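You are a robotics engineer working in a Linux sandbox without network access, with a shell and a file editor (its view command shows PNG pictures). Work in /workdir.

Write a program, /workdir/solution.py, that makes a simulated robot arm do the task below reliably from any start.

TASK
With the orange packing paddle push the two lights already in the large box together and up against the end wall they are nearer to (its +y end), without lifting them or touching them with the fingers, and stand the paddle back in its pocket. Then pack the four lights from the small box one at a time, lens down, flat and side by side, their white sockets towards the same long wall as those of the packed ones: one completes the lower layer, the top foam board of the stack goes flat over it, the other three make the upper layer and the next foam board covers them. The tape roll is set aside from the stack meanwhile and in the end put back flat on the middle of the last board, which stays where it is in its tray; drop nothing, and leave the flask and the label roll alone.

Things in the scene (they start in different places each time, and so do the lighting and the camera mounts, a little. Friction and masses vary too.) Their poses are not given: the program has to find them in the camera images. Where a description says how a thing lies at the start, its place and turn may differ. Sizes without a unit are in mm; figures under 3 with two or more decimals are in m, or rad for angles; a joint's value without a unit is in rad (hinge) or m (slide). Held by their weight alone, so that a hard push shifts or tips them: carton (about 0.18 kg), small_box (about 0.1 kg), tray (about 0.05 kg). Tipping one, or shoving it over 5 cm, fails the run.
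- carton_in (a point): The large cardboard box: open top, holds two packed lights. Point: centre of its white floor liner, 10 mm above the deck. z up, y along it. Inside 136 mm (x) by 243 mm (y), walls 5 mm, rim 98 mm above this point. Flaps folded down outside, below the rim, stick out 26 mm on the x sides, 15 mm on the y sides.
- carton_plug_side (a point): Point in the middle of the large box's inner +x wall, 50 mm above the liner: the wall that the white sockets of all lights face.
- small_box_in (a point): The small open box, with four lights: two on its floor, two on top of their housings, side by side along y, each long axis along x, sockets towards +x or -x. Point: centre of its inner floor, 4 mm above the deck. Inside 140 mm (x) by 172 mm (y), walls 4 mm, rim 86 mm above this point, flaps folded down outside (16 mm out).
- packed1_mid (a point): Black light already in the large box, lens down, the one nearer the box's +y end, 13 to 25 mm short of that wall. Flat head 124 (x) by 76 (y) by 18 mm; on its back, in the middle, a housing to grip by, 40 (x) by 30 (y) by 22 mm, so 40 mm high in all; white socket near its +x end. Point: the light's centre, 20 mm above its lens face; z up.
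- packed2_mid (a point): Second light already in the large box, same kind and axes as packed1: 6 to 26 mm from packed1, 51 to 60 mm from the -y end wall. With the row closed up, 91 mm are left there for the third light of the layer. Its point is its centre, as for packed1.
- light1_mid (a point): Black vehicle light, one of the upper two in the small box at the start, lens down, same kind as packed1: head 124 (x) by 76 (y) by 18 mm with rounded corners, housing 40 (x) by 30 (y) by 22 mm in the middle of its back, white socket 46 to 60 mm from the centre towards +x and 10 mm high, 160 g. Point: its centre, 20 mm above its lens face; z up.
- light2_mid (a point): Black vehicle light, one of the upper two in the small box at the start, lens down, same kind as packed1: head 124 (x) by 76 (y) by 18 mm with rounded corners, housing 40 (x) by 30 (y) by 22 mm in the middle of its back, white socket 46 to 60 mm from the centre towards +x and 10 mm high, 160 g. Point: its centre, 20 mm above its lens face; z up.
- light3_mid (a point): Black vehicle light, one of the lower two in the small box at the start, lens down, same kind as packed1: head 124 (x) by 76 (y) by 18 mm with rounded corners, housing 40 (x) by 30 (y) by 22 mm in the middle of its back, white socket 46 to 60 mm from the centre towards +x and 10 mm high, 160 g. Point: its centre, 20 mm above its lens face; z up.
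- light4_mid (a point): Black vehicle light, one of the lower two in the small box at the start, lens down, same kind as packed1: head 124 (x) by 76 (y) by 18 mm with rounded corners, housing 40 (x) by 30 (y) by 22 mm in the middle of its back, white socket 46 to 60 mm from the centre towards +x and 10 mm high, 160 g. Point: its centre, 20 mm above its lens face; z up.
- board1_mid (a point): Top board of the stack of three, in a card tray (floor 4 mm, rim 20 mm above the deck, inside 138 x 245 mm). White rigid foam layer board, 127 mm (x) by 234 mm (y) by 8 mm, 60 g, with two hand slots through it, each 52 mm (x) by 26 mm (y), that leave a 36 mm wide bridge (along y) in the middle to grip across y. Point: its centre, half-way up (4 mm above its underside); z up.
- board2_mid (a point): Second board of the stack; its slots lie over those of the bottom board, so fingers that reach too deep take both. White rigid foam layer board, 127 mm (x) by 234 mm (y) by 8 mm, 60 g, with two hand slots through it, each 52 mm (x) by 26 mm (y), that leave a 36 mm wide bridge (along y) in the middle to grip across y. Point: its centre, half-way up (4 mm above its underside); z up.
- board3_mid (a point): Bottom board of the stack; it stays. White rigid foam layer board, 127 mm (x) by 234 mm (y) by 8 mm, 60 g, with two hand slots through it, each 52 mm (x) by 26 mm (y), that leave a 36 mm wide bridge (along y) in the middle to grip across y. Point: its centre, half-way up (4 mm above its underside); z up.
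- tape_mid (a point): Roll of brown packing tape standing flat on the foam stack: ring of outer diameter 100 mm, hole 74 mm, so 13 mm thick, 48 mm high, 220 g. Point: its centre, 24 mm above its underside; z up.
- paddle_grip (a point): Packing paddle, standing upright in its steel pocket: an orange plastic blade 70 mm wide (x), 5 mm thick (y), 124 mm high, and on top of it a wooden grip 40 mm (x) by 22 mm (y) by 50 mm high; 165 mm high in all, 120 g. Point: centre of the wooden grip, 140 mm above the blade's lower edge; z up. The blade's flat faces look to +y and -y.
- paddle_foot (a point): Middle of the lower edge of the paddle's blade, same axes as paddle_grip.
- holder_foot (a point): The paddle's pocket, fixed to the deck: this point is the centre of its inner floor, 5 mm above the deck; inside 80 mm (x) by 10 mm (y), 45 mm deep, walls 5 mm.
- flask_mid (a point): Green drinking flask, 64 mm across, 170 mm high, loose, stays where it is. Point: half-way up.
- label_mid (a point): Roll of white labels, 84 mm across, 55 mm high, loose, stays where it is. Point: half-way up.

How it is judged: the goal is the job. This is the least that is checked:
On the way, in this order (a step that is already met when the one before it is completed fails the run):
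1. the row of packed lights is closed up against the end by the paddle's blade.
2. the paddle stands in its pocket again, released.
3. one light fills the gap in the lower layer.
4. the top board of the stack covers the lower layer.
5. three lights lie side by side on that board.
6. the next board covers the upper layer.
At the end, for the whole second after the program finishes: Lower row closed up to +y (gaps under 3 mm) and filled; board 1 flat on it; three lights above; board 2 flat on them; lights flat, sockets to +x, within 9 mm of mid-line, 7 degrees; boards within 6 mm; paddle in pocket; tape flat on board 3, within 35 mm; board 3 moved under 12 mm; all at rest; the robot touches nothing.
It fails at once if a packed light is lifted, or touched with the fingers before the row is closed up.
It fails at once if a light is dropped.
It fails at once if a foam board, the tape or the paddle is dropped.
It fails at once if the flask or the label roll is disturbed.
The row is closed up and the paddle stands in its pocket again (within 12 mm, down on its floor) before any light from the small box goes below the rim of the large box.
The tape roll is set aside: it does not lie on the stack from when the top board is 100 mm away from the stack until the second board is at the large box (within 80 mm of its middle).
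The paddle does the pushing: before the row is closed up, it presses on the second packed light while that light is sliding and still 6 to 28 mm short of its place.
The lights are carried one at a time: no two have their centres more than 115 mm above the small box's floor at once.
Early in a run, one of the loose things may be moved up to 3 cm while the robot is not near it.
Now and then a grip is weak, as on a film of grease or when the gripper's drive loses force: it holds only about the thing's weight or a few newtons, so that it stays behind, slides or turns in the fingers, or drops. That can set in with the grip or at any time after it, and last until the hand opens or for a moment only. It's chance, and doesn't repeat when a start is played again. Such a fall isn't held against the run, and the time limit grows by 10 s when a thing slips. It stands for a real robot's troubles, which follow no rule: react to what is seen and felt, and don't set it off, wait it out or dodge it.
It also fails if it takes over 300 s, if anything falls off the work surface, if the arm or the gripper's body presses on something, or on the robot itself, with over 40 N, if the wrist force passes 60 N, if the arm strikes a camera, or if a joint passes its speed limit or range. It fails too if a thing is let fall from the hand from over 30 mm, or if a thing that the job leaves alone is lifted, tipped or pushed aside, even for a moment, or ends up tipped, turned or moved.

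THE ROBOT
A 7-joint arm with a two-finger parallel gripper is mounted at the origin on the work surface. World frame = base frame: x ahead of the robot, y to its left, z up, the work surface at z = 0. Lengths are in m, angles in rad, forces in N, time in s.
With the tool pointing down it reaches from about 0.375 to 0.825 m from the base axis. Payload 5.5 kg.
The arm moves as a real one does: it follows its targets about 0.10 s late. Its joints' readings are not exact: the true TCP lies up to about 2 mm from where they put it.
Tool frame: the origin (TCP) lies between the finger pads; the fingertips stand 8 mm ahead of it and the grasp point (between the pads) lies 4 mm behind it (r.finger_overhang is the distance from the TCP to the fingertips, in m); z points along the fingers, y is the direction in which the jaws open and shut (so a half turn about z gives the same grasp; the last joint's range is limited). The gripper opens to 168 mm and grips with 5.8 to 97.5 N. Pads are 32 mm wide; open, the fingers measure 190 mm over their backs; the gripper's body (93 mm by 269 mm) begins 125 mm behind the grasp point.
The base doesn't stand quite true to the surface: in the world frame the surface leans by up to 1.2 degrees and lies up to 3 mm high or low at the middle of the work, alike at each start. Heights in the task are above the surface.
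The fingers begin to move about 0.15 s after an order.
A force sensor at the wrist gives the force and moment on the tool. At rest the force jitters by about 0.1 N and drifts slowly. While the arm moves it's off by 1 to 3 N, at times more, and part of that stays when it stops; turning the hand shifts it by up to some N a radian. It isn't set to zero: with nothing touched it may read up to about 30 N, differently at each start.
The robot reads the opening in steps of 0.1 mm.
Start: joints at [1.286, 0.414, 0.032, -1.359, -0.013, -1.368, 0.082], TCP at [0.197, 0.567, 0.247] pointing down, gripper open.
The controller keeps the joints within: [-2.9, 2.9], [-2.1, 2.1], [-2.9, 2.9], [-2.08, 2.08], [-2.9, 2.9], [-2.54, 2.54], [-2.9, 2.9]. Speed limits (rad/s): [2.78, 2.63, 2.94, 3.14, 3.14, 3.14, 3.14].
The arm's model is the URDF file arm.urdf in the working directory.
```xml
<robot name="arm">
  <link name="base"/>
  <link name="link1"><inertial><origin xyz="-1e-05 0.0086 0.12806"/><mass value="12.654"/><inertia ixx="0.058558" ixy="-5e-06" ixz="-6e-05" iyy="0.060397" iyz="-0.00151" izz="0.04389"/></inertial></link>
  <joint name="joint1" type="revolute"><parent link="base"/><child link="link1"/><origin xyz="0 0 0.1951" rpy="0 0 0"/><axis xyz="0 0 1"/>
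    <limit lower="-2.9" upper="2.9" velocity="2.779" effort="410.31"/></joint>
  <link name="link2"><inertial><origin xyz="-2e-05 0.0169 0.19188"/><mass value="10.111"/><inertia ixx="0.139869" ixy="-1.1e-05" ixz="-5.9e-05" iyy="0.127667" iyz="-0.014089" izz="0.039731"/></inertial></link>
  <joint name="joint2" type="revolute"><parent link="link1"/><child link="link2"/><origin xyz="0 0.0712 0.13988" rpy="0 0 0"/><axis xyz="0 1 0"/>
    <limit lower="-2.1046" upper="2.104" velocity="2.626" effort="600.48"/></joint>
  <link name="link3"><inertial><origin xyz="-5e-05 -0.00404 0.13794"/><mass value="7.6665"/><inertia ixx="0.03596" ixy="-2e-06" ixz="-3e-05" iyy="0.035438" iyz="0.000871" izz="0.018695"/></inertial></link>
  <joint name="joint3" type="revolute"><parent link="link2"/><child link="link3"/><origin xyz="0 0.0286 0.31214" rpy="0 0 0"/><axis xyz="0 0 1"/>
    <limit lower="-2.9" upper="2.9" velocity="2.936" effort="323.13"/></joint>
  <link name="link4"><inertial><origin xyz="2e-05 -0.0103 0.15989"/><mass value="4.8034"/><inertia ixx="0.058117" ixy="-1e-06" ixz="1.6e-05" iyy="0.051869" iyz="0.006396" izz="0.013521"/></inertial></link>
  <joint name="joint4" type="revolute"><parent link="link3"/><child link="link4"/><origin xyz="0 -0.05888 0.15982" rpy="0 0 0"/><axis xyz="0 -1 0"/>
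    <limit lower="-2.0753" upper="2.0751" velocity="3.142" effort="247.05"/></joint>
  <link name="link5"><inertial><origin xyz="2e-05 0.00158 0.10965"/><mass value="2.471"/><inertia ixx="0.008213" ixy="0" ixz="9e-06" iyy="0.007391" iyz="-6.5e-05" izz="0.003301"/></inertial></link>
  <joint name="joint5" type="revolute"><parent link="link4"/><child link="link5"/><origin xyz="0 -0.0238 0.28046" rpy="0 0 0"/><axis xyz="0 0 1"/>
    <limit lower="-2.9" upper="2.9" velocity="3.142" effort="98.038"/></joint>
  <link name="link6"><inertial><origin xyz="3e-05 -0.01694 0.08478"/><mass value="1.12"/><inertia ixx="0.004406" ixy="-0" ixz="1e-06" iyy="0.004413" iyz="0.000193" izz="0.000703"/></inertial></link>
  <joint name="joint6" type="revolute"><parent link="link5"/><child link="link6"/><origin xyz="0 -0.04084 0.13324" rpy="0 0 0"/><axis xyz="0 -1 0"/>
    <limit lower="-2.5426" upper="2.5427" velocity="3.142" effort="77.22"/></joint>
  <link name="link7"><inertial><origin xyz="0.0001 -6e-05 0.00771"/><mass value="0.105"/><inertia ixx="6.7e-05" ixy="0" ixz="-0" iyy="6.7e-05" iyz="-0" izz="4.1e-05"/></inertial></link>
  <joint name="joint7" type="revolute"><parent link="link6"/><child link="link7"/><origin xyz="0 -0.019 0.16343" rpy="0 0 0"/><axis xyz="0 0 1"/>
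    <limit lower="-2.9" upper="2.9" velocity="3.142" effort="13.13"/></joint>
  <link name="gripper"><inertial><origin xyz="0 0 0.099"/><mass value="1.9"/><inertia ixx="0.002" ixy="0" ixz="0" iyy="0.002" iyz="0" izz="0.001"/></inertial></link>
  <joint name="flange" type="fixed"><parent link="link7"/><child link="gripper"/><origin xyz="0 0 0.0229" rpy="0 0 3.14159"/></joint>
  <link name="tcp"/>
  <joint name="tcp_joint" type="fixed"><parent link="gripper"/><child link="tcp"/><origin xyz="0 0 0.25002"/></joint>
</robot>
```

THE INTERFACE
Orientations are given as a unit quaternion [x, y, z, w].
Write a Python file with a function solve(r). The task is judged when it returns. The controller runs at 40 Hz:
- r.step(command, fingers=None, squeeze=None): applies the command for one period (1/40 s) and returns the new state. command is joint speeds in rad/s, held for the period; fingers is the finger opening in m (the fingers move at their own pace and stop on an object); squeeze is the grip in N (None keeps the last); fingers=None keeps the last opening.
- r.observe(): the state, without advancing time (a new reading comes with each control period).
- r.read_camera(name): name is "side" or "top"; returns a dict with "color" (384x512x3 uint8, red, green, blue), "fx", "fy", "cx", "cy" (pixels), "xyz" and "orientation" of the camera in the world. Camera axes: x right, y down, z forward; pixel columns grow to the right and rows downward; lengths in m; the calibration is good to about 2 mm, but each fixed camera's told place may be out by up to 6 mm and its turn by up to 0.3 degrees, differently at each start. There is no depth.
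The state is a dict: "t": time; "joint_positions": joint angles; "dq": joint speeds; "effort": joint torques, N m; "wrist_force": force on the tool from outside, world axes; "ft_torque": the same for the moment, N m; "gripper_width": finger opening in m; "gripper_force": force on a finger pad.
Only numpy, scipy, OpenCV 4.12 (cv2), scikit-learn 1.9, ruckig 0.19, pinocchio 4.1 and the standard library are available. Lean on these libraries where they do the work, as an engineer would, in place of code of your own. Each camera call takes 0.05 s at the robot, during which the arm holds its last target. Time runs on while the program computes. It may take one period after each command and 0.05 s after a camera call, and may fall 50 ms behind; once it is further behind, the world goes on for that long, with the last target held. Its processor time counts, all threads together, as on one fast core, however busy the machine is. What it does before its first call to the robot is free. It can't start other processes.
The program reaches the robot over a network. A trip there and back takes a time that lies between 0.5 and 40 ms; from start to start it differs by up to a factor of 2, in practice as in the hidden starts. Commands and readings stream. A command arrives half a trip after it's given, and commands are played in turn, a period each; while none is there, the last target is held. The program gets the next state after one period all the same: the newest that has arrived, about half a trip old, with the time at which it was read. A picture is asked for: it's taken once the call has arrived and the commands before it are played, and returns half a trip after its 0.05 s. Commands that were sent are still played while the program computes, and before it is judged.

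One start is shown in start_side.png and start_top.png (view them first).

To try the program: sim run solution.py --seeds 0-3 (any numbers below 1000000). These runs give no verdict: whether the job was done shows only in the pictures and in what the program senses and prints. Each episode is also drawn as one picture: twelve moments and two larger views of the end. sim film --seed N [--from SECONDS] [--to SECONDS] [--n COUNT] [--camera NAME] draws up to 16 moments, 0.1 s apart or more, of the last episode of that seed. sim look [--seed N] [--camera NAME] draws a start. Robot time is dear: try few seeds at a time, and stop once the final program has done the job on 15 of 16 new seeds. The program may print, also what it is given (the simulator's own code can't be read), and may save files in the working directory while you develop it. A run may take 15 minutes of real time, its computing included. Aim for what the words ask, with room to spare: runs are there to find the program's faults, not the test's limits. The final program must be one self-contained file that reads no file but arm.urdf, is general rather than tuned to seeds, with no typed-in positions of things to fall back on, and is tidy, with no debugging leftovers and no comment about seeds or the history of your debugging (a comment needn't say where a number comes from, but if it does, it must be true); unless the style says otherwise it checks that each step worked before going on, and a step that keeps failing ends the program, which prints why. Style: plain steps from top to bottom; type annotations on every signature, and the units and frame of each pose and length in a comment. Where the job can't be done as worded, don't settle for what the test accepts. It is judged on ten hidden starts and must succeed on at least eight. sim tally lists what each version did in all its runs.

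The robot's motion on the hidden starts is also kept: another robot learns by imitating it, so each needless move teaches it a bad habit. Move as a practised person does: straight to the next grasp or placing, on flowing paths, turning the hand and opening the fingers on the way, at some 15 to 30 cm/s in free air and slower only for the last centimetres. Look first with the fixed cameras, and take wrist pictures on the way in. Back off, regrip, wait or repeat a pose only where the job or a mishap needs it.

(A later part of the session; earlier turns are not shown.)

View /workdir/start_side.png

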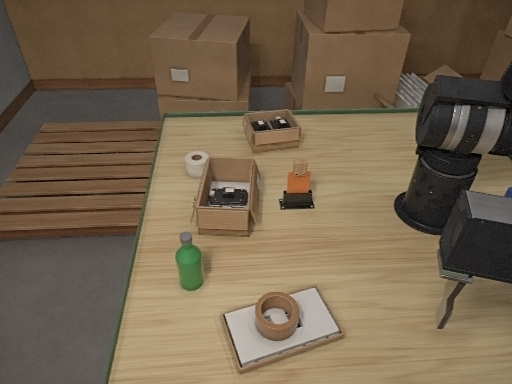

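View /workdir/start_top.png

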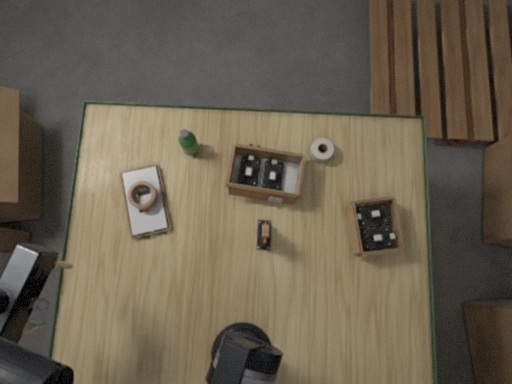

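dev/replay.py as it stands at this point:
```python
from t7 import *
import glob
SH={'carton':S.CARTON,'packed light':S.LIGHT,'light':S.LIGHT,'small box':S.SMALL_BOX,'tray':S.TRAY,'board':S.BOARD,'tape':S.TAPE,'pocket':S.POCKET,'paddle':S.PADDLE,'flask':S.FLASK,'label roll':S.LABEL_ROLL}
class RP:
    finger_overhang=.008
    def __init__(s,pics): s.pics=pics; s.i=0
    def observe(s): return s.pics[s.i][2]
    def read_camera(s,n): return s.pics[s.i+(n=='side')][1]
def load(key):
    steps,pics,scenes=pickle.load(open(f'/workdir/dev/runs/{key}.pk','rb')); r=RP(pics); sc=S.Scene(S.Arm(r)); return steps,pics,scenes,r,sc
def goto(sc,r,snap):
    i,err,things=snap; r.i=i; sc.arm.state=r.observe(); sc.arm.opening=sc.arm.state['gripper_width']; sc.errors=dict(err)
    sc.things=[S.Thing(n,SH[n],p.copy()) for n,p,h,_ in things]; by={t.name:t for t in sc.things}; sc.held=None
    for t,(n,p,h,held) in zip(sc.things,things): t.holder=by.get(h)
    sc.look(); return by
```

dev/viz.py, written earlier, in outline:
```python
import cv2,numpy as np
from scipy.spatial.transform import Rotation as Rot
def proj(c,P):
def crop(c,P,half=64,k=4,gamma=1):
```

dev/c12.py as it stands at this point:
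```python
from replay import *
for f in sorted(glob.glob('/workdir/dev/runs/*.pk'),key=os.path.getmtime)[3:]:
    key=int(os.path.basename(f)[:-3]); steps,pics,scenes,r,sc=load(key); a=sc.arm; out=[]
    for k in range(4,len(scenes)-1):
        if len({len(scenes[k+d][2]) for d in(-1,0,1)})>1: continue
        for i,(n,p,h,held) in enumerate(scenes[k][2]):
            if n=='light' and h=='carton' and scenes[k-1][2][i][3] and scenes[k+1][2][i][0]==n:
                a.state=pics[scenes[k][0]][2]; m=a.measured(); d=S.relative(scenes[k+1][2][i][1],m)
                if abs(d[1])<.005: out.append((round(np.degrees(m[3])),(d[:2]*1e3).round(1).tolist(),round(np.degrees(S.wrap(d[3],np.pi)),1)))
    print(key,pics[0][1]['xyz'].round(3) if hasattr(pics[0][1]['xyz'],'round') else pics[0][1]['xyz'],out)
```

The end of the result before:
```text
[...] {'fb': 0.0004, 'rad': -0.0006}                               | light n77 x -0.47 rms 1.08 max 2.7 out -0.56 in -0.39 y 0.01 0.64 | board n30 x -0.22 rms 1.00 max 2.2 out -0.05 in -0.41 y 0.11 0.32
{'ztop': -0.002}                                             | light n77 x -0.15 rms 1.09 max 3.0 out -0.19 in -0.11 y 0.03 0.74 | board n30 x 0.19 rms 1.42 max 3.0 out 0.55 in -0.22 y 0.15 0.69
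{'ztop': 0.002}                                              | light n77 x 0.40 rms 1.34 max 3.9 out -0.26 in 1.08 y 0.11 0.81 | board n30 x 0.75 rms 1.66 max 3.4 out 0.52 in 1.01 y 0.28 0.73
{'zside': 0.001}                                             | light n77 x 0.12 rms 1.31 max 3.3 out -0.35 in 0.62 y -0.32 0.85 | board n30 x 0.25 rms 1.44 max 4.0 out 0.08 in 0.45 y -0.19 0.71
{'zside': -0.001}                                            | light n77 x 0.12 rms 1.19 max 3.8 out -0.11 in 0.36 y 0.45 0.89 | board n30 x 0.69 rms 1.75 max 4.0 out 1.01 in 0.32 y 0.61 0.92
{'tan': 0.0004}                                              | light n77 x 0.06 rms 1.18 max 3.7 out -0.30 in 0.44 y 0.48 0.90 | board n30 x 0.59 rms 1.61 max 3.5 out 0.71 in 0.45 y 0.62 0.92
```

```bash
cd /workdir; OMP_NUM_THREADS=1 python3 dev/cal2.py "[{'md':.7},{'md':.5},{'wpair':2,'wside':2},{'wpair':3,'wside':3},{'wpair':2,'wside':2,'wtop':1.5},{'wpair':2,'wside':2,'wtop':2},{'wpair':3,'wside':3,'wtop':2},{'wpair':2,'wside':2,'fb':.0005},{'wpair':2,'wside':2,'wtop':1.5,'fb':.0005},{'wpair':2,'wside':2,'wtop':2,'fb':.0005},{'wpair':3,'wside':3,'wtop':2,'fb':.0005},{'wpair':2,'wside':2,'wtop':1.5,'fb':.0005,'rad':-.0003},{'wpair':2,'wside':2,'wtop':1.5,'fb':.0005,'ztop':-.002},{'wpair':1.5,'wside':2,'wtop':1.5,'fb':.0004,'rad':-.0004},{'wpair':1,'wside':2,'wtop':1,'fb':.0003,'rad':-.0003},{'wpair':1,'wside':3,'wtop':1.5,'fb':.0004,'rad':-.0003}]"; grep -n "FIT_DOUBT\|SOCKET_CONTRAST" solution.py
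```

```bash
cd /workdir; cat > dev/t20.py <<'E'
from replay import *
from viz import crop
steps,pics,scenes,r,sc=load(27318); ims=[]
for snap in scenes:
    t=pics[snap[0]][2]['t']
    if abs(t-46.37)<.3 or abs(t-54.11)<.3 or abs(t-39.11)<.3:
        by=goto(sc,r,snap); box=by['small box']; row=[]
        for l in sc.showing(box): print(t,S.relative(l.pose,box.pose).round(4),[round(S.socket_evidence(v,sc.things,l),2) for v in sc.views.values()],[S.shares_seen(v,sc.things,[[l]]) for v in sc.views.values()])
        for n in('top','side'):
            u,v=sc.views[n].camera.project(box.middle).astype(int); k=6
            raw=cv2.resize((np.clip(sc.views[n].image/1.5,0,1)**.7*255).astype('u1')[...,::-1],None,fx=k,fy=k,interpolation=cv2.INTER_CUBIC)
            for im in(raw,overlay(sc,n,k)): row.append(im[(v-36)*k:(v+36)*k,(u-36)*k:(u+36)*k])
        ims.append(np.hstack(row))
cv2.imwrite('dev/a.png',np.vstack(ims))
E
OMP_NUM_THREADS=1 python3 dev/t20.py
```

View /workdir/dev/a.png

```text
{'md': 0.7}                                                  | light n77 x 0.11 rms 1.09 max 3.2 out -0.23 in 0.45 y 0.11 0.74 | board n30 x 0.49 rms 1.43 max 3.0 out 0.55 in 0.42 y 0.24 0.69
{'md': 0.5}                                                  | light n77 x 0.11 rms 1.11 max 3.2 out -0.24 in 0.47 y 0.13 0.75 | board n30 x 0.47 rms 1.42 max 3.0 out 0.55 in 0.38 y 0.25 0.71
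{'wpair': 2, 'wside': 2}                                     | light n77 x 0.01 rms 1.02 max 2.9 out -0.24 in 0.26 y 0.09 0.69 | board n30 x 0.39 rms 1.33 max 2.6 out 0.59 in 0.17 y 0.15 0.50
{'wpair': 3, 'wside': 3}                                     | light n77 x -0.03 rms 1.03 max 3.2 out -0.24 in 0.20 y 0.10 0.70 | board n30 x 0.36 rms 1.33 max 3.0 out 0.60 in 0.08 y 0.13 0.49
{'wpair': 2, 'wside': 2, 'wtop': 1.5}                        | light n77 x 0.06 rms 1.01 max 2.5 out -0.21 in 0.34 y 0.12 0.71 | board n30 x 0.46 rms 1.36 max 2.3 out 0.55 in 0.36 y 0.20 0.58
{'wpair': 2, 'wside': 2, 'wtop': 2}                          | light n77 x 0.12 rms 1.04 max 2.6 out -0.18 in 0.43 y 0.12 0.74 | board n30 x 0.50 rms 1.41 max 2.3 out 0.53 in 0.46 y 0.23 0.65
{'wpair': 3, 'wside': 3, 'wtop': 2}                          | light n77 x 0.08 rms 1.02 max 2.5 out -0.17 in 0.34 y 0.15 0.74 | board n30 x 0.48 rms 1.39 max 2.3 out 0.57 in 0.37 y 0.22 0.61
{'wpair': 2, 'wside': 2, 'fb': 0.0005}                       | light n77 x 0.02 rms 0.94 max 2.6 out -0.23 in 0.28 y 0.09 0.59 | board n30 x 0.28 rms 1.09 max 2.1 out 0.37 in 0.17 y 0.12 0.32
{'wpair': 2, 'wside': 2, 'wtop': 1.5, 'fb': 0.0005}          | light n77 x 0.07 rms 0.91 max 2.4 out -0.20 in 0.34 y 0.11 0.60 | board n30 x 0.28 rms 1.07 max 2.2 out 0.28 in 0.27 y 0.14 0.33
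{'wpair': 2, 'wside': 2, 'wtop': 2, 'fb': 0.0005}            | light n77 x 0.12 rms 0.92 max 2.3 out -0.16 in 0.41 y 0.12 0.62 | board n30 x 0.28 rms 1.08 max 2.3 out 0.23 in 0.34 y 0.15 0.34
{'wpair': 3, 'wside': 3, 'wtop': 2, 'fb': 0.0005}            | light n77 x 0.08 rms 0.91 max 2.4 out -0.17 in 0.34 y 0.13 0.61 | board n30 x 0.26 rms 1.10 max 2.2 out 0.27 in 0.25 y 0.14 0.34
{'wpair': 2, 'wside': 2, 'wtop': 1.5, 'fb': 0.0005, 'rad': -0.0003} | light n77 x -0.22 rms 0.92 max 2.8 out -0.39 in -0.04 y 0.08 0.59 | board n30 x 0.02 rms 1.00 max 2.1 out 0.11 in -0.09 y 0.11 0.32
{'wpair': 2, 'wside': 2, 'wtop': 1.5, 'fb': 0.0005, 'ztop': -0.002} | light n77 x -0.26 rms 0.92 max 2.7 out -0.22 in -0.30 y 0.07 0.58 | board n30 x -0.05 rms 0.99 max 2.2 out 0.26 in -0.40 y 0.09 0.30
{'wpair': 1.5, 'wside': 2, 'wtop': 1.5, 'fb': 0.0004, 'rad': -0.0004} | light n77 x -0.29 rms 0.94 max 2.8 out -0.45 in -0.12 y 0.07 0.59 | board n30 x -0.08 rms 0.96 max 2.0 out 0.00 in -0.17 y 0.12 0.31
{'wpair': 1, 'wside': 2, 'wtop': 1, 'fb': 0.0003, 'rad': -0.0003} | light n77 x -0.21 rms 0.93 max 2.7 out -0.40 in -0.02 y 0.08 0.59 | board n30 x 0.00 rms 0.92 max 1.9 out 0.08 in -0.09 y 0.12 0.31
{'wpair': 1, 'wside': 3, 'wtop': 1.5, 'fb': 0.0004, 'rad': -0.0003} | light n77 x -0.17 rms 0.89 max 2.7 out -0.38 in 0.04 y 0.11 0.59 | board n30 x -0.01 rms 0.94 max 1.7 out -0.00 in -0.01 y 0.14 0.33
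294:FIT_DOUBT = {"top": 0.15, "side": 0.25}  # pixels, for what the models leave out
295:SOCKET_CONTRAST = {"top": 0.32, "side": 0.65}  # log ratio of whiteness above which a socket is there
450:            excess = np.clip(np.log(bright / dark) - SOCKET_CONTRAST[view.name], -0.6, 0.6)
603:    pixels = view.camera.project(thing.middle) + FIT_DOUBT[view.name] * np.eye(2)
```

```text
39.1083 [ 0.0022 -0.0419  0.044   3.1299] [1.03, 0.6] [[1.0350905563964292], [0.38446597563126805]]
39.1083 [ 0.002   0.0424  0.004  -3.123 ] [0.96, 0.0] [[0.9814478864387348], [0.0]]
46.3667 [ 0.0024  0.0428  0.004  -3.1218] [1.01, 0.0] [[1.0387060723852102], [0.0]]
46.3667 [-0.0077 -0.0429  0.004  -3.1315] [0.14, -0.22] [[0.8194060640275802], [0.09389599573403921]]
54.1083 [-0.0081 -0.0431  0.004  -3.1176] [0.19, 0.0] [[0.8187454120389127], [0.04573552941989786]]
```

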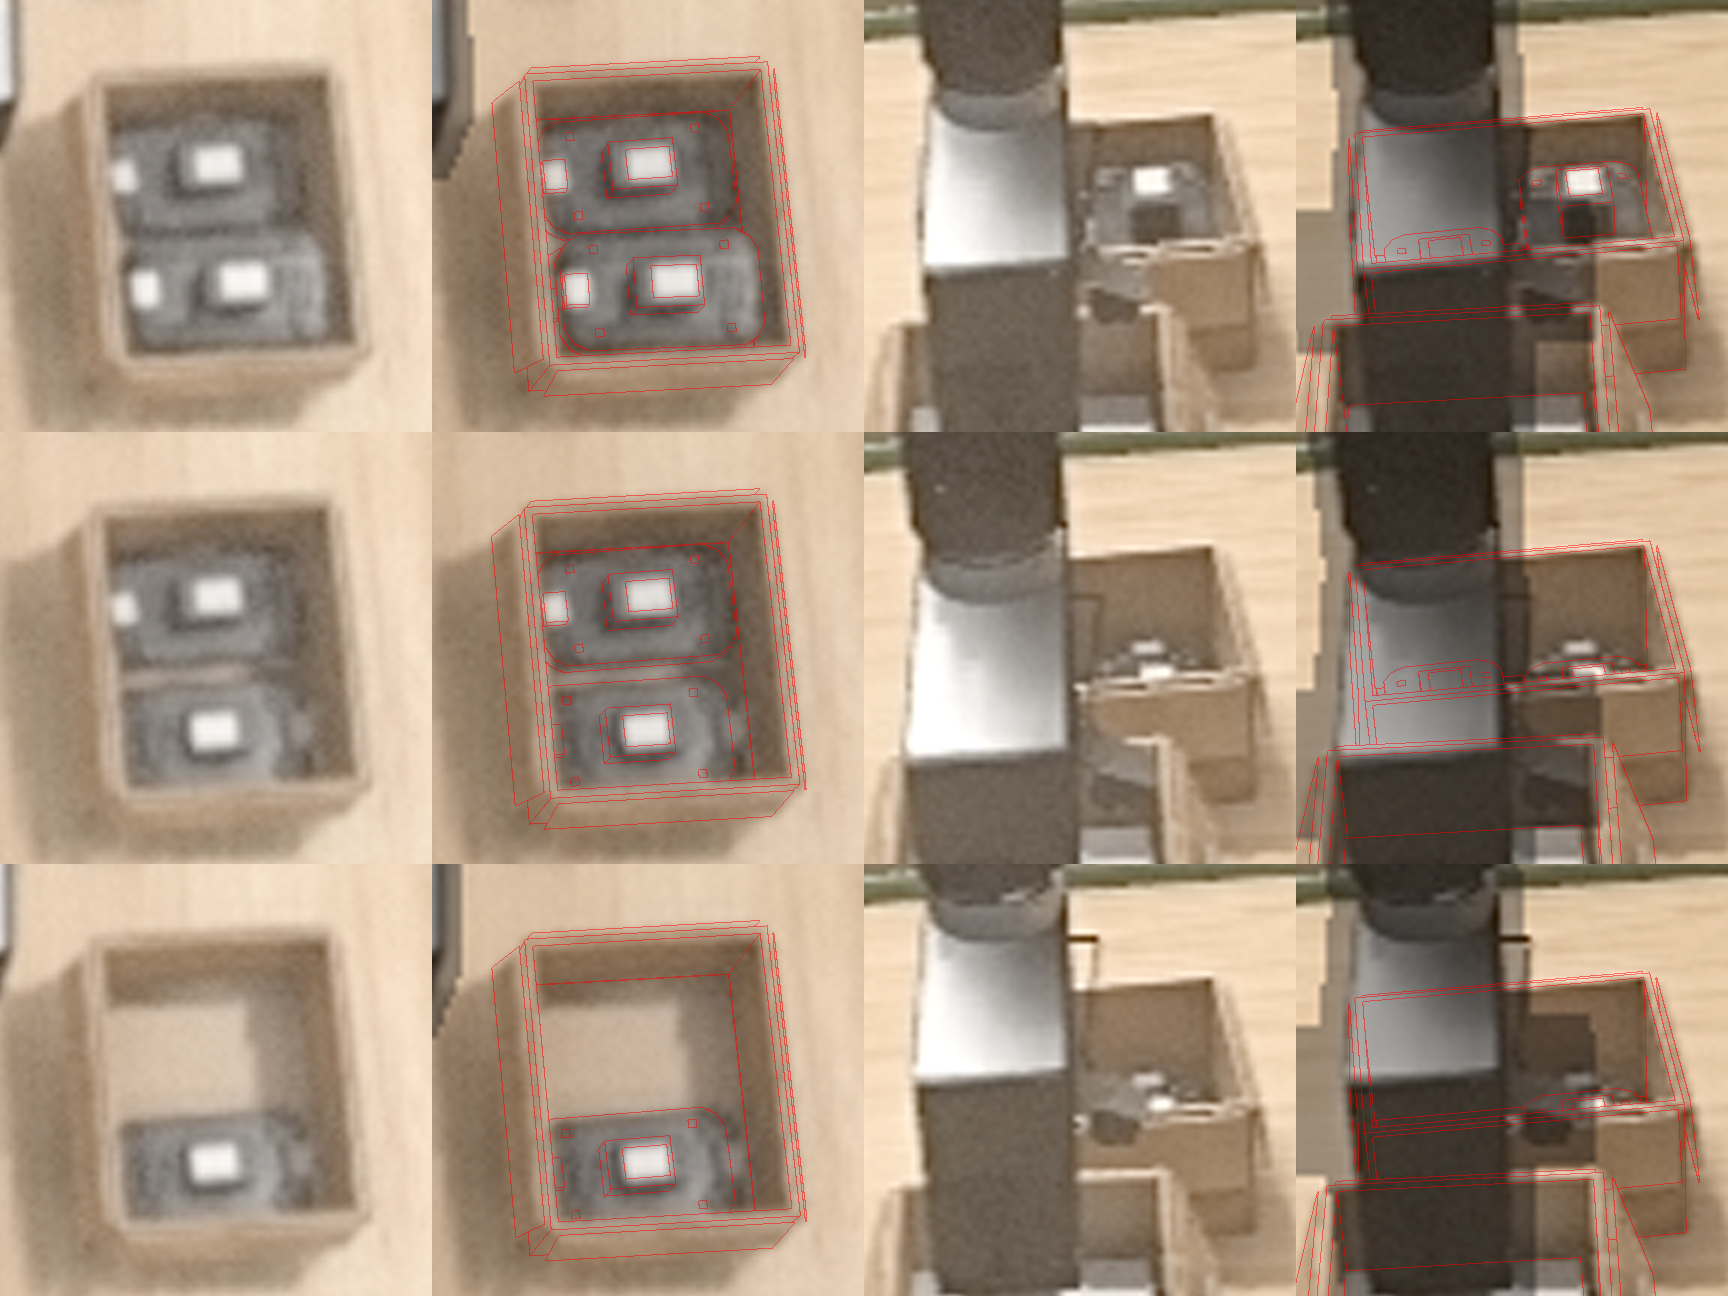

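```bash
cd /workdir; cat > dev/sock.py <<'E'
from replay import *
import glob,multiprocessing as mp
np.set_printoptions(precision=2,linewidth=220)
def measures(view,scene,light):
    others=[t for t in scene if t is not light]; out=[]
    parts=S.PARTS_PER_THING+np.searchsorted(S.LIGHT.part_names,['socket','back'])
    for pose in(light.pose,S.end_for_end(light.pose)):
        trial=S.Thing('l',S.LIGHT,pose,light.holder); w=S.window_round(view,[trial],2)
        if w is None: out.append(None); continue
        d,clear=S.draw(view.camera,[trial,*others],w,2),S.cut(view.clear,w)
        so,back=(S.blurred(view,(d.part==p).astype(np.float32)[d.faces])*clear for p in parts)
        px=np.dstack(np.meshgrid(np.arange(w[0],w[2]),np.arange(w[1],w[3]))).astype(float)
        loc=(view.camera.point(px,pose[2]+S.HEAD_HEIGHT)-pose[:3])@S.turn(pose[3])
        out.append((so,back,S.cut(view.image,w).copy(),loc))
    return out
def work(f):
    key=os.path.basename(f)[:-3]; res=[]
    try:
        steps,pics,scenes,r,sc=load(key)
        if len(scenes)<12: return []
        for k,snap in enumerate(scenes):
            if k and (pics[snap[0]][2]['gripper_force']>1 and 0): continue
            by=goto(sc,r,snap); box=by['small box']; sc.arm.state=pics[snap[0]][2]
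            if S.apart(sc.arm.measured(),box.pose)<.2 and k: continue
            if k and S.apart(sc.arm.measured(),by['carton'].pose)>.13: continue
            for l in sc.showing(box):
                j=sc.things.index(l)
                if l.shape is not S.LIGHT or snap[2][j][3]: continue
                if k and (snap[2][j][1]==scenes[k-1][2][j][1]).all(): continue
                if k and snap[2][j][1][2]>.02 and k>3: continue
                if any(t[3] and t[0]=='light' and S.apart(t[1],box.pose)<.1 for t in snap[2]): pass
                if key=='27318' and l.pose[2]<.01 and S.relative(l.pose,box.pose)[0]<-.006: l.pose=S.end_for_end(l.pose)
                # final belief in the box
                last=[s[2][j][1] for s in scenes if s[2][j][2]=='small box'][-1]
                if key!='27318' and abs(S.wrap(last[3]-l.pose[3]))>1.5: l.pose=S.end_for_end(l.pose)
                x=[S.relative(p,box.pose)[0] for p in(l.pose,S.end_for_end(l.pose))]
                res.append(dict(key=key,k=k,j=j,low=l.pose[2]<.02,x=x,m={n:measures(v,sc.things,l) for n,v in sc.views.items()},old={n:S.socket_evidence(v,sc.things,l) for n,v in sc.views.items()},share={n:S.shares_seen(v,sc.things,[[l]])[0] for n,v in sc.views.items()}))
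    except Exception as e: print(key,repr(e))
    return res
if __name__=='__main__':
    out=sum(mp.Pool(4).map(work,sorted(glob.glob('dev/runs/*.pk'))),[]); pickle.dump(out,open('dev/sock.pk','wb'))
    print(len(out))
    for d in out:
        if d['low']: print(d['key'],d['k'],d['j'],np.array(d['x'])*1e3,np.array(list(d['old'].values())),np.array(list(d['share'].values())))
    print(np.sort([abs(d['x'][0])*1e3 for d in out if not d['low']])[::-4])
E
OMP_NUM_THREADS=1 python3 dev/sock.py
```

```text
30027 IndexError('list index out of range')
182
25987 13 6 [ -7.09 -14.69] [-0.13  0.37] [1.   0.09]
26321 9 7 [ 3.37 -4.23] [1.2 0. ] [0.97 0.  ]
26321 11 6 [ 5.97 13.57] [0.6 0. ] [0.9  0.03]
26321 11 7 [ 3.62 -3.98] [1.2 0. ] [0.99 0.  ]
26321 13 6 [ 6.13 13.73] [0.6  0.49] [0.9  0.08]
26430 9 6 [-0.24 -7.84] [0.96 0.  ] [1.01 0.  ]
26430 11 6 [ 0.21 -7.39] [1. 0.] [1.06 0.04]
26430 11 7 [ 3.93 11.53] [1.2 0.6] [0.94 0.25]
26430 13 7 [ 4.58 12.18] [1.2 0.6] [0.95 0.19]
27027 11 6 [ -3.33 -10.93] [0.15 0.6 ] [0.59 0.61]
27027 11 7 [ 4.9  12.49] [0.6 0.6] [0.32 0.69]
27027 13 7 [ 4.29 11.89] [0.6 0.6] [0.43 0.68]
27068 9 7 [-2.88  4.71] [0.7 0.6] [0.92 0.74]
27068 11 7 [-2.88  4.72] [0.65 0.6 ] [0.93 0.74]
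27068 13 6 [ 2.39 -5.21] [0.6 0.6] [0.96 0.71]
27068 13 7 [-2.69  4.91] [0.57 0.6 ] [0.93 0.74]
27068 15 6 [ 2.42 -5.18] [0.6 0.6] [0.96 0.71]
27308 9 6 [1.15 8.75] [0.36 0.6 ] [0.94 0.7 ]
27308 11 6 [1.25 8.85] [0.32 0.6 ] [0.94 0.7 ]
27308 11 7 [ 5.21 -2.39] [0.6 0.6] [0.9  0.73]
27308 13 7 [ 5.72 -1.88] [0.6 0.6] [0.71 0.74]
27318 9 6 [1.99 9.59] [0.96 0.  ] [0.98 0.  ]
27318 11 6 [ 2.42 10.02] [1.01 0.  ] [1.04 0.  ]
27318 11 7 [-0.06 -7.66] [-0.14  0.22] [0.87 0.16]
27318 13 7 [-0.53 -8.12] [-0.19  0.  ] [0.88 0.06]
27414 9 6 [ -3.46 -11.06] [0.37 0.  ] [0.91 0.08]
27414 11 6 [ -3.9  -11.49] [0.36 0.  ] [0.91 0.08]
27414 11 7 [-1.97  5.63] [0.61 0.6 ] [0.93 0.09]
27414 13 7 [-1.67  5.93] [0.62 0.6 ] [0.93 0.09]
27469 9 6 [ -5.08 -12.68] [0.6  0.21] [0.9  0.03]
27469 11 6 [ -5.39 -12.98] [0.6 0.6] [0.91 0.08]
27469 11 7 [1.84 9.44] [ 0.97 -0.24] [0.9  0.11]
27469 13 7 [2.12 9.72] [ 0.92 -0.6 ] [0.91 0.11]
28053 5 5 [-7.69 -0.09] [-1.05 -0.54] [0.98 0.11]
28053 10 5 [-11.83  -4.23] [-0.6 -0.6] [0.94 0.1 ]
28053 14 4 [ -4.92 -12.52] [0.6 0.6] [1.01 0.19]
28053 14 5 [-2.84  4.76] [1.2 0.6] [0.97 0.2 ]
28053 16 5 [-2.54  5.06] [1.2 0.6] [0.98 0.2 ]
28274 6 6 [-0.01 -7.61] [0.37 0.  ] [0.91 0.  ]
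28274 13 6 [ 2.27 -5.32] [0.69 0.28] [1.   0.08]
28274 13 7 [ 2.92 10.52] [1.17 0.6 ] [0.86 0.14]
28274 15 6 [ 2.46 -5.13] [0.6 0. ] [1.01 0.  ]
28370 9 7 [-1.2 -8.8] [0.76 0.6 ] [0.99 0.6 ]
28370 11 6 [-3.63  3.97] [0.6 0.6] [0.26 0.66]
28370 11 7 [-0.12 -7.71] [0.6 0.6] [0.23 0.59]
28370 13 6 [-4.01  3.59] [1.06 0.6 ] [0.93 0.67]
28389 9 7 [ 3.19 10.79] [0.95 0.6 ] [0.99 0.67]
28389 11 6 [ 0.23 -7.37] [0.6 0.6] [0.6 0.7]
28389 11 7 [ 3.16 10.76] [0.44 0.6 ] [0.54 0.67]
28389 13 6 [-0.19 -7.79] [0.6 0.6] [0.89 0.7 ]
28773 9 5 [-5.12  2.48] [0.6  0.31] [0.9  0.03]
28773 9 6 [ 0.38 -7.22] [-0.56 -0.15] [0.89 0.08]
28773 12 5 [-5.4  2.2] [0.6 0. ] [0.9 0. ]
28773 12 6 [ -3.56 -11.16] [0.6 0. ] [0.82 0.07]
28773 14 6 [ -3.34 -10.94] [0.6  0.53] [0.82 0.07]
29030 11 7 [ 0.57 -7.03] [0.41 0.6 ] [0.97 0.63]
29030 13 6 [-4.05  3.55] [0.76 0.6 ] [0.84 0.76]
29030 13 7 [ 0.7  -6.89] [0.44 0.6 ] [0.99 0.63]
29030 15 7 [ 0.71 -6.89] [0.36 0.6 ] [0.99 0.62]
29434 11 6 [ 6.79 -0.81] [-0.6 -0.6] [0.28 0.73]
29434 11 7 [-1.68  5.92] [-0.6 -0.6] [0.41 0.66]
29434 14 7 [-1.72  5.88] [-0.95 -0.6 ] [0.92 0.66]
29434 15 7 [-1.96  5.64] [-0.95 -0.6 ] [0.92 0.66]
29513 6 5 [-9.95 -2.35] [-0.51 -0.05] [1.02 0.62]
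29513 11 5 [-5.26  2.34] [-0.87 -0.6 ] [1.01 0.66]
29513 15 4 [-4.83  2.77] [-0.6 -0.6] [0.42 0.66]
29513 15 5 [ 2.51 10.11] [0.6 0.6] [0.62 0.72]
29513 18 4 [ 2.51 10.11] [0.6 0.6] [0.91 0.72]
29513 19 4 [1.8 9.4] [0.6 0.6] [0.92 0.72]
29564 11 6 [-1.14 -8.74] [1.2 0.6] [1.02 0.63]
29564 11 7 [ 4.89 12.48] [0.  0.6] [0.12 0.79]
29564 13 7 [ 4.56 12.16] [0.6 0.6] [0.51 0.78]
29677 9 7 [ 2.16 -5.44] [0.  0.6] [0.27 0.49]
29677 11 6 [1.  8.6] [0.  0.6] [0.   0.57]
29677 11 7 [ 2.43 -5.16] [0.6 0.6] [0.39 0.49]
29677 13 6 [1.02 8.62] [0.  0.6] [0.   0.58]
29756 12 6 [-2.38 -9.98] [0.68 0.6 ] [1.01 0.17]
29756 12 7 [ 2.85 10.45] [1.12 0.  ] [0.95 0.  ]
30011 7 7 [-5.87  1.73] [0.61 0.  ] [0.99 0.  ]
30011 13 6 [ 2.79 -4.81] [0.68 0.26] [0.92 0.11]
30011 13 7 [2.26 9.86] [0.6 0.6] [0.93 0.07]
30011 15 6 [ 2.44 -5.16] [0.67 0.35] [0.93 0.12]
30027 9 7 [ 3.65 11.24] [0.86 0.6 ] [1.   0.65]
30027 11 6 [-1.34 -8.94] [0.6 0.6] [0.93 0.68]
30027 11 7 [ 3.78 11.37] [0.41 0.6 ] [0.86 0.65]
30027 13 6 [-1.03 -8.63] [0.6 0.6] [0.94 0.67]
30113 9 6 [ 2.91 -4.69] [0.83 0.6 ] [0.94 0.73]
30113 11 6 [ 2.82 -4.78] [0.82 0.6 ] [0.94 0.73]
30113 11 7 [-2.65  4.95] [0.13 0.6 ] [0.97 0.7 ]
30113 13 7 [-2.61  4.99] [-0.16  0.6 ] [0.94 0.7 ]
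[11.76  6.52  5.14  4.08  3.85  3.37  3.09  2.99  2.83  2.75  2.62  2.43  2.29  2.2   1.96  1.72  1.54  1.31  0.99  0.53  0.24  0.18  0.06]
```

```bash
cd /workdir; cat > dev/sock2.py <<'E'
import pickle,numpy as np,cv2
np.set_printoptions(precision=2,linewidth=240,suppress=True)
D=[d for d in pickle.load(open('/workdir/dev/sock.pk','rb')) if d['key'] not in('28053','29434','29513','25987') and not(d['key']=='28773' and d['k']==9 and d['j']==6)]
def ratio(m,kind):
    if m is None: return None
    so,back,im,loc=m; core=so**3
    if core.sum()<=1: return None
    wh=im@(-1.,0,2.); A=cv2.GaussianBlur(so,(0,0),3)*(back>.8)
    if A.sum()<1e-3: return None
    f=lambda w:max(np.average(wh,weights=w),0)+.03
    if kind=='A': dark=f(A)
    elif kind[0]=='B':
        B=A*np.exp(-((loc[...,0]-.054)/float(kind[1:]))**2/2)+1e-12*A; dark=f(B)
    elif kind[0]=='C':
        B=A*np.exp(-((loc[...,0]-.054)/float(kind[1:]))**2/2)+1e-12*A; dark=min(f(B),f(A))
    elif kind[0]=='Q':
        o=np.argsort(wh.ravel()); c=np.cumsum(A.ravel()[o]); dark=max(wh.ravel()[o][np.searchsorted(c,float(kind[1:])*c[-1])],0)+.03
    return np.log(f(core)/dark),min(core.sum()/6,1)
for cam in('top','side'):
  for kind in('A','B0.006','B0.004','C0.004','Q0.25'):
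    P,N=([(r[0],d['key']) for d in D if (r:=ratio(d['m'][cam][e],kind)) and r[1]>.5] for e in(0,1))
    P.sort(); N.sort(); print(cam,kind,len(P),len(N),'pos low',np.array([p[0] for p in P[:9]]),P[0][1],'neg high',np.array([p[0] for p in N[-9:]]),N[-1][1],'med',np.median([p[0] for p in N]).round(2))
E
python3 dev/sock2.py
```

```text
top A 126 107 pos low [-0.19 -0.14  0.02  0.03  0.05  0.32  0.64  0.66  0.66] 28274 neg high [-0.02 -0.02 -0.    0.02  0.05  0.06  0.17  0.87  0.94] 28274 med -0.28
top B0.006 126 107 pos low [0.15 0.16 0.34 0.39 0.42 0.61 0.66 0.7  0.81] 28274 neg high [0.14 0.14 0.15 0.18 0.19 0.22 0.26 1.02 1.07] 28274 med 0.0
top B0.004 126 107 pos low [0.35 0.36 0.42 0.49 0.51 0.66 0.67 0.69 0.83] 28274 neg high [0.3  0.35 0.36 0.38 0.38 0.38 0.6  1.08 1.12] 28274 med 0.06
top C0.004 126 107 pos low [0.35 0.36 0.42 0.49 0.51 0.66 0.67 0.7  0.83] 28274 neg high [0.3  0.35 0.36 0.38 0.38 0.38 0.6  1.08 1.12] 28274 med 0.07
top Q0.25 126 107 pos low [-0.11 -0.06  0.3   0.36  0.38  0.61  0.7   0.71  0.73] 28274 neg high [0.21 0.22 0.23 0.24 0.24 0.31 0.77 1.01 1.08] 28274 med -0.07
side A 75 86 pos low [0.77 0.78 0.78 0.8  0.87 0.89 0.94 0.96 0.96] 27414 neg high [0.17 0.17 0.3  0.34 0.39 0.78 0.86 0.89 1.25] 27469 med -0.49
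side B0.006 75 86 pos low [0.75 0.75 0.78 0.82 0.85 0.98 1.01 1.05 1.11] 29030 neg high [0.13 0.21 0.22 0.29 0.37 0.46 0.49 0.66 0.91] 28274 med -0.35
side B0.004 75 86 pos low [0.77 0.77 0.79 0.8  0.81 0.83 1.05 1.08 1.13] 27414 neg high [0.25 0.25 0.28 0.35 0.36 0.41 0.49 0.52 0.91] 28274 med -0.3
side C0.004 75 86 pos low [0.77 0.79 0.8  0.87 0.89 1.05 1.13 1.14 1.22] 27414 neg high [0.3  0.36 0.39 0.41 0.49 0.78 0.89 0.91 1.25] 27469 med -0.28
side Q0.25 75 86 pos low [0.89 0.89 0.92 1.04 1.04 1.05 1.05 1.09 1.1 ] 27414 neg high [0.49 0.5  0.86 1.03 1.12 1.19 1.22 1.55 1.56] 27469 med -0.04
```

```bash
cd /workdir; cat >> dev/sock2.py <<'E'
print()
for d in D:
    for cam in('top',):
        a=[ratio(d['m'][cam][e],'A') for e in(0,1)]; b=[ratio(d['m'][cam][e],'B0.005') for e in(0,1)]
        if (a[0] and a[0][0]<.6) or (a[1] and b[1][0]>.22): print(d['key'],d['k'],d['j'],d['low'],np.array(d['x'])*1e3,'A',[x and np.array(x) for x in a],'B',[x and np.array(x) for x in b],np.array(list(d['old'].values())))
for s in('B0.004','B0.005','B0.006'):
  for th in((.25,.65),(.3,.65),(.35,.65),(.3,.6)):
    E=[]
    for d in D:
        if d['key']=='28274' or not d['low']: continue
        E.append((sum(sg*r[1]*np.clip(r[0]-t,-.6,.6) for cam,t in zip(('top','side'),th) for e,sg in((0,1),(1,-1)) if (r:=ratio(d['m'][cam][e],s)) and d['share'][cam]>.3),d['key']))
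    E.sort(); print(s,th,[(round(float(e),2),k) for e,k in E[:9]])
E
python3 dev/sock2.py | tail -32
```

```text
26430 2 4 False [ -2.43 -10.03] A [array([1.04, 1.  ]), array([-0.1,  1. ])] B [array([1.17, 1.  ]), array([0.3, 1. ])] [1.02 0.  ]
26430 9 6 True [-0.24 -7.84] A [array([1.13, 1.  ]), array([-0.1 ,  0.84])] B [array([1.36, 1.  ]), array([0.31, 0.84])] [0.96 0.  ]
26430 11 6 True [ 0.21 -7.39] A [array([1.05, 1.  ]), array([-0.11,  0.93])] B [array([1.2, 1. ]), array([0.24, 0.93])] [1. 0.]
27308 0 4 False [-3.28  4.32] A [array([0.88, 1.  ]), array([-0.36,  1.  ])] B [array([1.01, 1.  ]), array([0.22, 1.  ])] [1.16 1.1 ]
27308 2 4 False [-3.21  4.39] A [array([0.81, 1.  ]), array([-0.32,  1.  ])] B [array([0.92, 1.  ]), array([0.25, 1.  ])] [1.09 1.11]
27318 11 7 True [-0.06 -7.66] A [array([0.03, 1.  ]), array([-0.12,  0.33])] B [array([0.47, 1.  ]), array([0.09, 0.33])] [-0.14  0.22]
27318 13 7 True [-0.53 -8.12] A [array([0.02, 1.  ]), array([-0.14,  0.24])] B [array([0.45, 1.  ]), array([0.03, 0.24])] [-0.19  0.  ]
27414 11 7 True [-1.97  5.63] A [array([0.36, 0.34]), array([-0.56,  1.  ])] B [array([0.54, 0.34]), array([-0.15,  1.  ])] [0.61 0.6 ]
27414 13 7 True [-1.67  5.93] A [array([0.38, 0.36]), array([-0.53,  1.  ])] B [array([0.58, 0.36]), array([-0.12,  1.  ])] [0.62 0.6 ]
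27469 0 4 False [ -3.09 -10.69] A [array([1.48, 1.  ]), array([-0.62,  0.82])] B [array([1.54, 1.  ]), array([0.31, 0.82])] [1.09 0.6 ]
27469 2 4 False [ -3.04 -10.63] A [array([1.45, 1.  ]), array([-0.46,  0.83])] B [array([1.58, 1.  ]), array([0.23, 0.83])] [1.1 0.6]
28274 0 4 False [-6.52  1.08] A [array([-0.19,  1.  ]), array([0.94, 1.  ])] B [array([0.25, 1.  ]), array([1.09, 1.  ])] [-1.11 -0.21]
28274 2 4 False [-6.42  1.18] A [array([-0.14,  1.  ]), array([0.87, 1.  ])] B [array([0.25, 1.  ]), array([1.05, 1.  ])] [-1.01  0.  ]
28274 13 6 True [ 2.27 -5.32] A [array([0.92, 1.  ]), array([-0.05,  0.24])] B [array([1.15, 1.  ]), array([0.37, 0.24])] [0.69 0.28]
28274 15 6 True [ 2.46 -5.13] A [array([0.82, 1.  ]), array([-0.05,  0.25])] B [array([1.24, 1.  ]), array([0.26, 0.25])] [0.6 0. ]
28773 0 4 False [-2.35 -9.95] A [array([1.27, 1.  ]), array([-0.49,  0.73])] B [array([1.33, 1.  ]), array([0.24, 0.73])] [1.04 0.6 ]
30011 7 7 True [-5.87  1.73] A [array([0.9, 1. ]), array([0.22, 0.3 ])] B [array([1.54, 1.  ]), array([0.3, 0.3])] [0.61 0.  ]
30113 0 5 False [2.2 9.8] A [array([0.87, 1.  ]), array([-0.27,  1.  ])] B [array([0.96, 1.  ]), array([0.22, 1.  ])] [1.15 0.89]
30113 11 7 True [-2.65  4.95] A [array([0.32, 1.  ]), array([-0.16,  0.28])] B [array([0.64, 1.  ]), array([0.03, 0.28])] [0.13 0.6 ]
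30113 13 7 True [-2.61  4.99] A [array([0.05, 1.  ]), array([-0.17,  0.23])] B [array([0.38, 1.  ]), array([0.05, 0.23])] [-0.16  0.6 ]
B0.004 (0.25, 0.65) [(0.02, '28773'), (0.1, '28773'), (0.18, '30011'), (0.22, '30011'), (0.29, '27318'), (0.31, '27318'), (0.5, '27414'), (0.5, '27414'), (0.52, '26430')]
B0.004 (0.3, 0.65) [(0.07, '28773'), (0.15, '28773'), (0.23, '30011'), (0.26, '27318'), (0.27, '30011'), (0.28, '27318'), (0.53, '27414'), (0.54, '27414'), (0.56, '26430')]
B0.004 (0.35, 0.65) [(0.12, '28773'), (0.2, '28773'), (0.22, '27318'), (0.24, '27318'), (0.28, '30011'), (0.32, '30011'), (0.51, '27414'), (0.56, '27414'), (0.56, '27414')]
B0.004 (0.3, 0.6) [(0.07, '28773'), (0.15, '28773'), (0.23, '30011'), (0.26, '27318'), (0.27, '30011'), (0.28, '27318'), (0.53, '27414'), (0.54, '27414'), (0.56, '26430')]
B0.005 (0.25, 0.65) [(0.13, '28773'), (0.24, '28773'), (0.24, '30011'), (0.25, '27318'), (0.26, '30011'), (0.27, '27318'), (0.49, '27414'), (0.49, '27414'), (0.55, '26430')]
B0.005 (0.3, 0.65) [(0.18, '28773'), (0.21, '27318'), (0.24, '27318'), (0.29, '28773'), (0.29, '30011'), (0.31, '30011'), (0.52, '27414'), (0.53, '27414'), (0.54, '27414')]
B0.005 (0.35, 0.65) [(0.17, '27318'), (0.2, '27318'), (0.23, '28773'), (0.34, '28773'), (0.34, '30011'), (0.36, '30011'), (0.49, '27414'), (0.53, '27414'), (0.55, '27414')]
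B0.005 (0.3, 0.6) [(0.18, '28773'), (0.21, '27318'), (0.24, '27318'), (0.29, '28773'), (0.29, '30011'), (0.31, '30011'), (0.52, '27414'), (0.53, '27414'), (0.54, '27414')]
B0.006 (0.25, 0.65) [(0.2, '27318'), (0.22, '27318'), (0.25, '28773'), (0.3, '30011'), (0.31, '30011'), (0.38, '28773'), (0.49, '27414'), (0.5, '27414'), (0.56, '30011')]
B0.006 (0.3, 0.65) [(0.16, '27318'), (0.19, '27318'), (0.3, '28773'), (0.35, '30011'), (0.36, '30011'), (0.43, '28773'), (0.52, '27414'), (0.52, '27414'), (0.53, '27414')]
B0.006 (0.35, 0.65) [(0.12, '27318'), (0.16, '27318'), (0.35, '28773'), (0.4, '30011'), (0.41, '30011'), (0.47, '27414'), (0.48, '28773'), (0.5, '27414'), (0.56, '27414')]
B0.006 (0.3, 0.6) [(0.16, '27318'), (0.19, '27318'), (0.3, '28773'), (0.35, '30011'), (0.36, '30011'), (0.43, '28773'), (0.52, '27414'), (0.52, '27414'), (0.53, '27414')]
```

```bash
cd /workdir; sed -i "s/d\['share'\]\[cam\]>.3/d['share'][cam]>(.3 if cam=='top' else .02)/" dev/sock2.py; python3 dev/sock2.py | tail -12 | grep "B0.005"; sed -n 235,296p solution.py
```

```text
B0.005 (0.25, 0.65) [(0.24, '28773'), (0.25, '27318'), (0.4, '28773'), (0.44, '27318'), (0.55, '26430'), (0.59, '30011'), (0.59, '27414'), (0.6, '26321'), (0.6, '27414')]
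B0.005 (0.3, 0.65) [(0.21, '27318'), (0.29, '28773'), (0.4, '27318'), (0.45, '28773'), (0.54, '27414'), (0.58, '27414'), (0.59, '26430'), (0.6, '26321'), (0.6, '28370')]
B0.005 (0.35, 0.65) [(0.17, '27318'), (0.34, '28773'), (0.37, '27318'), (0.49, '27414'), (0.5, '28773'), (0.53, '27414'), (0.6, '26321'), (0.6, '28370'), (0.6, '28370')]
B0.005 (0.3, 0.6) [(0.21, '27318'), (0.29, '28773'), (0.4, '28773'), (0.45, '27318'), (0.54, '27414'), (0.58, '27414'), (0.59, '26430'), (0.6, '26321'), (0.6, '28370')]


LIGHT, BOARD, POCKET, PADDLE, FLASK = light_shape(), board_shape(), pocket_shape(), paddle_shape(), flask_shape()
CARTON = Shape(open_box(0.136, CARTON_LENGTH, 0.005, CARTON_FLOOR, CARTON_RIM, ((0.025, 0.067), (0.010, 0.070)))
               + lid("liner", outline(0.130, 0.237), CARTON_FLOOR + 5e-5, GREY))
SMALL_BOX = Shape(open_box(0.140, BOX_LENGTH, 0.004, BOX_FLOOR, 0.090, ((0.015, 0.043), (0.009, 0.058)))
                  + lid("bottom", outline(0.138, 0.170), BOX_FLOOR + 5e-5, (0.88, 0.73, 0.56)))
TRAY = Shape(open_box(0.140, 0.247, 0.0045, TRAY_FLOOR, 0.019))
TAPE = Shape(tube("roll", disc(0.0725), disc(0.098), 0.0, TAPE_HEIGHT, BROWN))
LABEL_ROLL = Shape(prism("roll", disc(0.084), 0.0, 0.055, WHITE) + lid("core", disc(0.032), 0.0551, SHADOW))
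HAND_BODY = Shape(prism("body", outline(0.0595, 0.268), -0.052, 0.052, (0.3, 0.3, 0.3))
                  + lid("top", outline(0.0595, 0.255), 0.0521, (0.75, 0.75, 0.75)))  # about its centre
FLOORS = {CARTON: CARTON_FLOOR, SMALL_BOX: BOX_FLOOR, TRAY: TRAY_FLOOR, POCKET: POCKET_FLOOR}
LENGTHS = {CARTON: CARTON_LENGTH, SMALL_BOX: BOX_LENGTH}


@dataclass(eq=False)
class Thing:
    """One thing on the deck, and what is known of it."""
    name: str
    shape: Shape
    pose: Array  # m and rad, deck frame
    holder: Thing | None = None  # the box, tray or pocket that it lies in
    match: float = np.nan  # its correlation with the picture when last looked for; nan if hidden
    guessed: bool = False  # its pose is assumed and has not been seen
    facing: float = np.inf  # for a light, the evidence so far that its socket is at its +x end

    @property
    def top(self) -> float:
        """Height (m) of its top above the deck."""
        return self.pose[2] + self.shape.size[2]

    @property
    def corners(self) -> Array:
        """The corners of its faces (m, deck frame)."""
        return self.shape.corners @ turn(self.pose[3]).T + self.pose[:3]

    @property
    def middle(self) -> Array:
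        """The point (m, deck frame) on its axis at the height of most of its visible edges."""
        return self.pose[:3] + (0.0, 0.0, 0.0 if self.shape is HAND_BODY else 0.7 * self.shape.size[2])

    @property
    def missing(self) -> bool:
        """Whether it was looked for at its pose and not found. The tape is faint on the wood."""
        return self.match < (0.25 if self.shape is TAPE else 0.45)

    def distance(self, points: Array) -> Array:
        """Horizontal distance (m) of deck-frame points from the rectangle that encloses it."""
        local = (points[..., :2] - self.pose[:2]) @ turn(self.pose[3])[:2, :2]
        return np.linalg.norm(np.maximum(np.abs(local) - self.shape.size[:2], 0.0), axis=-1)


# ---------------------------------------------------------------------------------------------
# Drawing the models and fitting them to pictures
# ---------------------------------------------------------------------------------------------

Window = tuple[int, int, int, int]  # first column, first row, last column + 1, last row + 1
LENS_BLUR = {"top": 0.77, "side": 0.2}  # pixels
FIT_DOUBT = {"top": 0.15, "side": 0.25}  # pixels, for what the models leave out
SOCKET_CONTRAST = {"top": 0.32, "side": 0.65}  # log ratio of whiteness above which a socket is there
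PARTS_PER_THING = 100  # a drawing numbers the parts of each thing from a multiple of this
```

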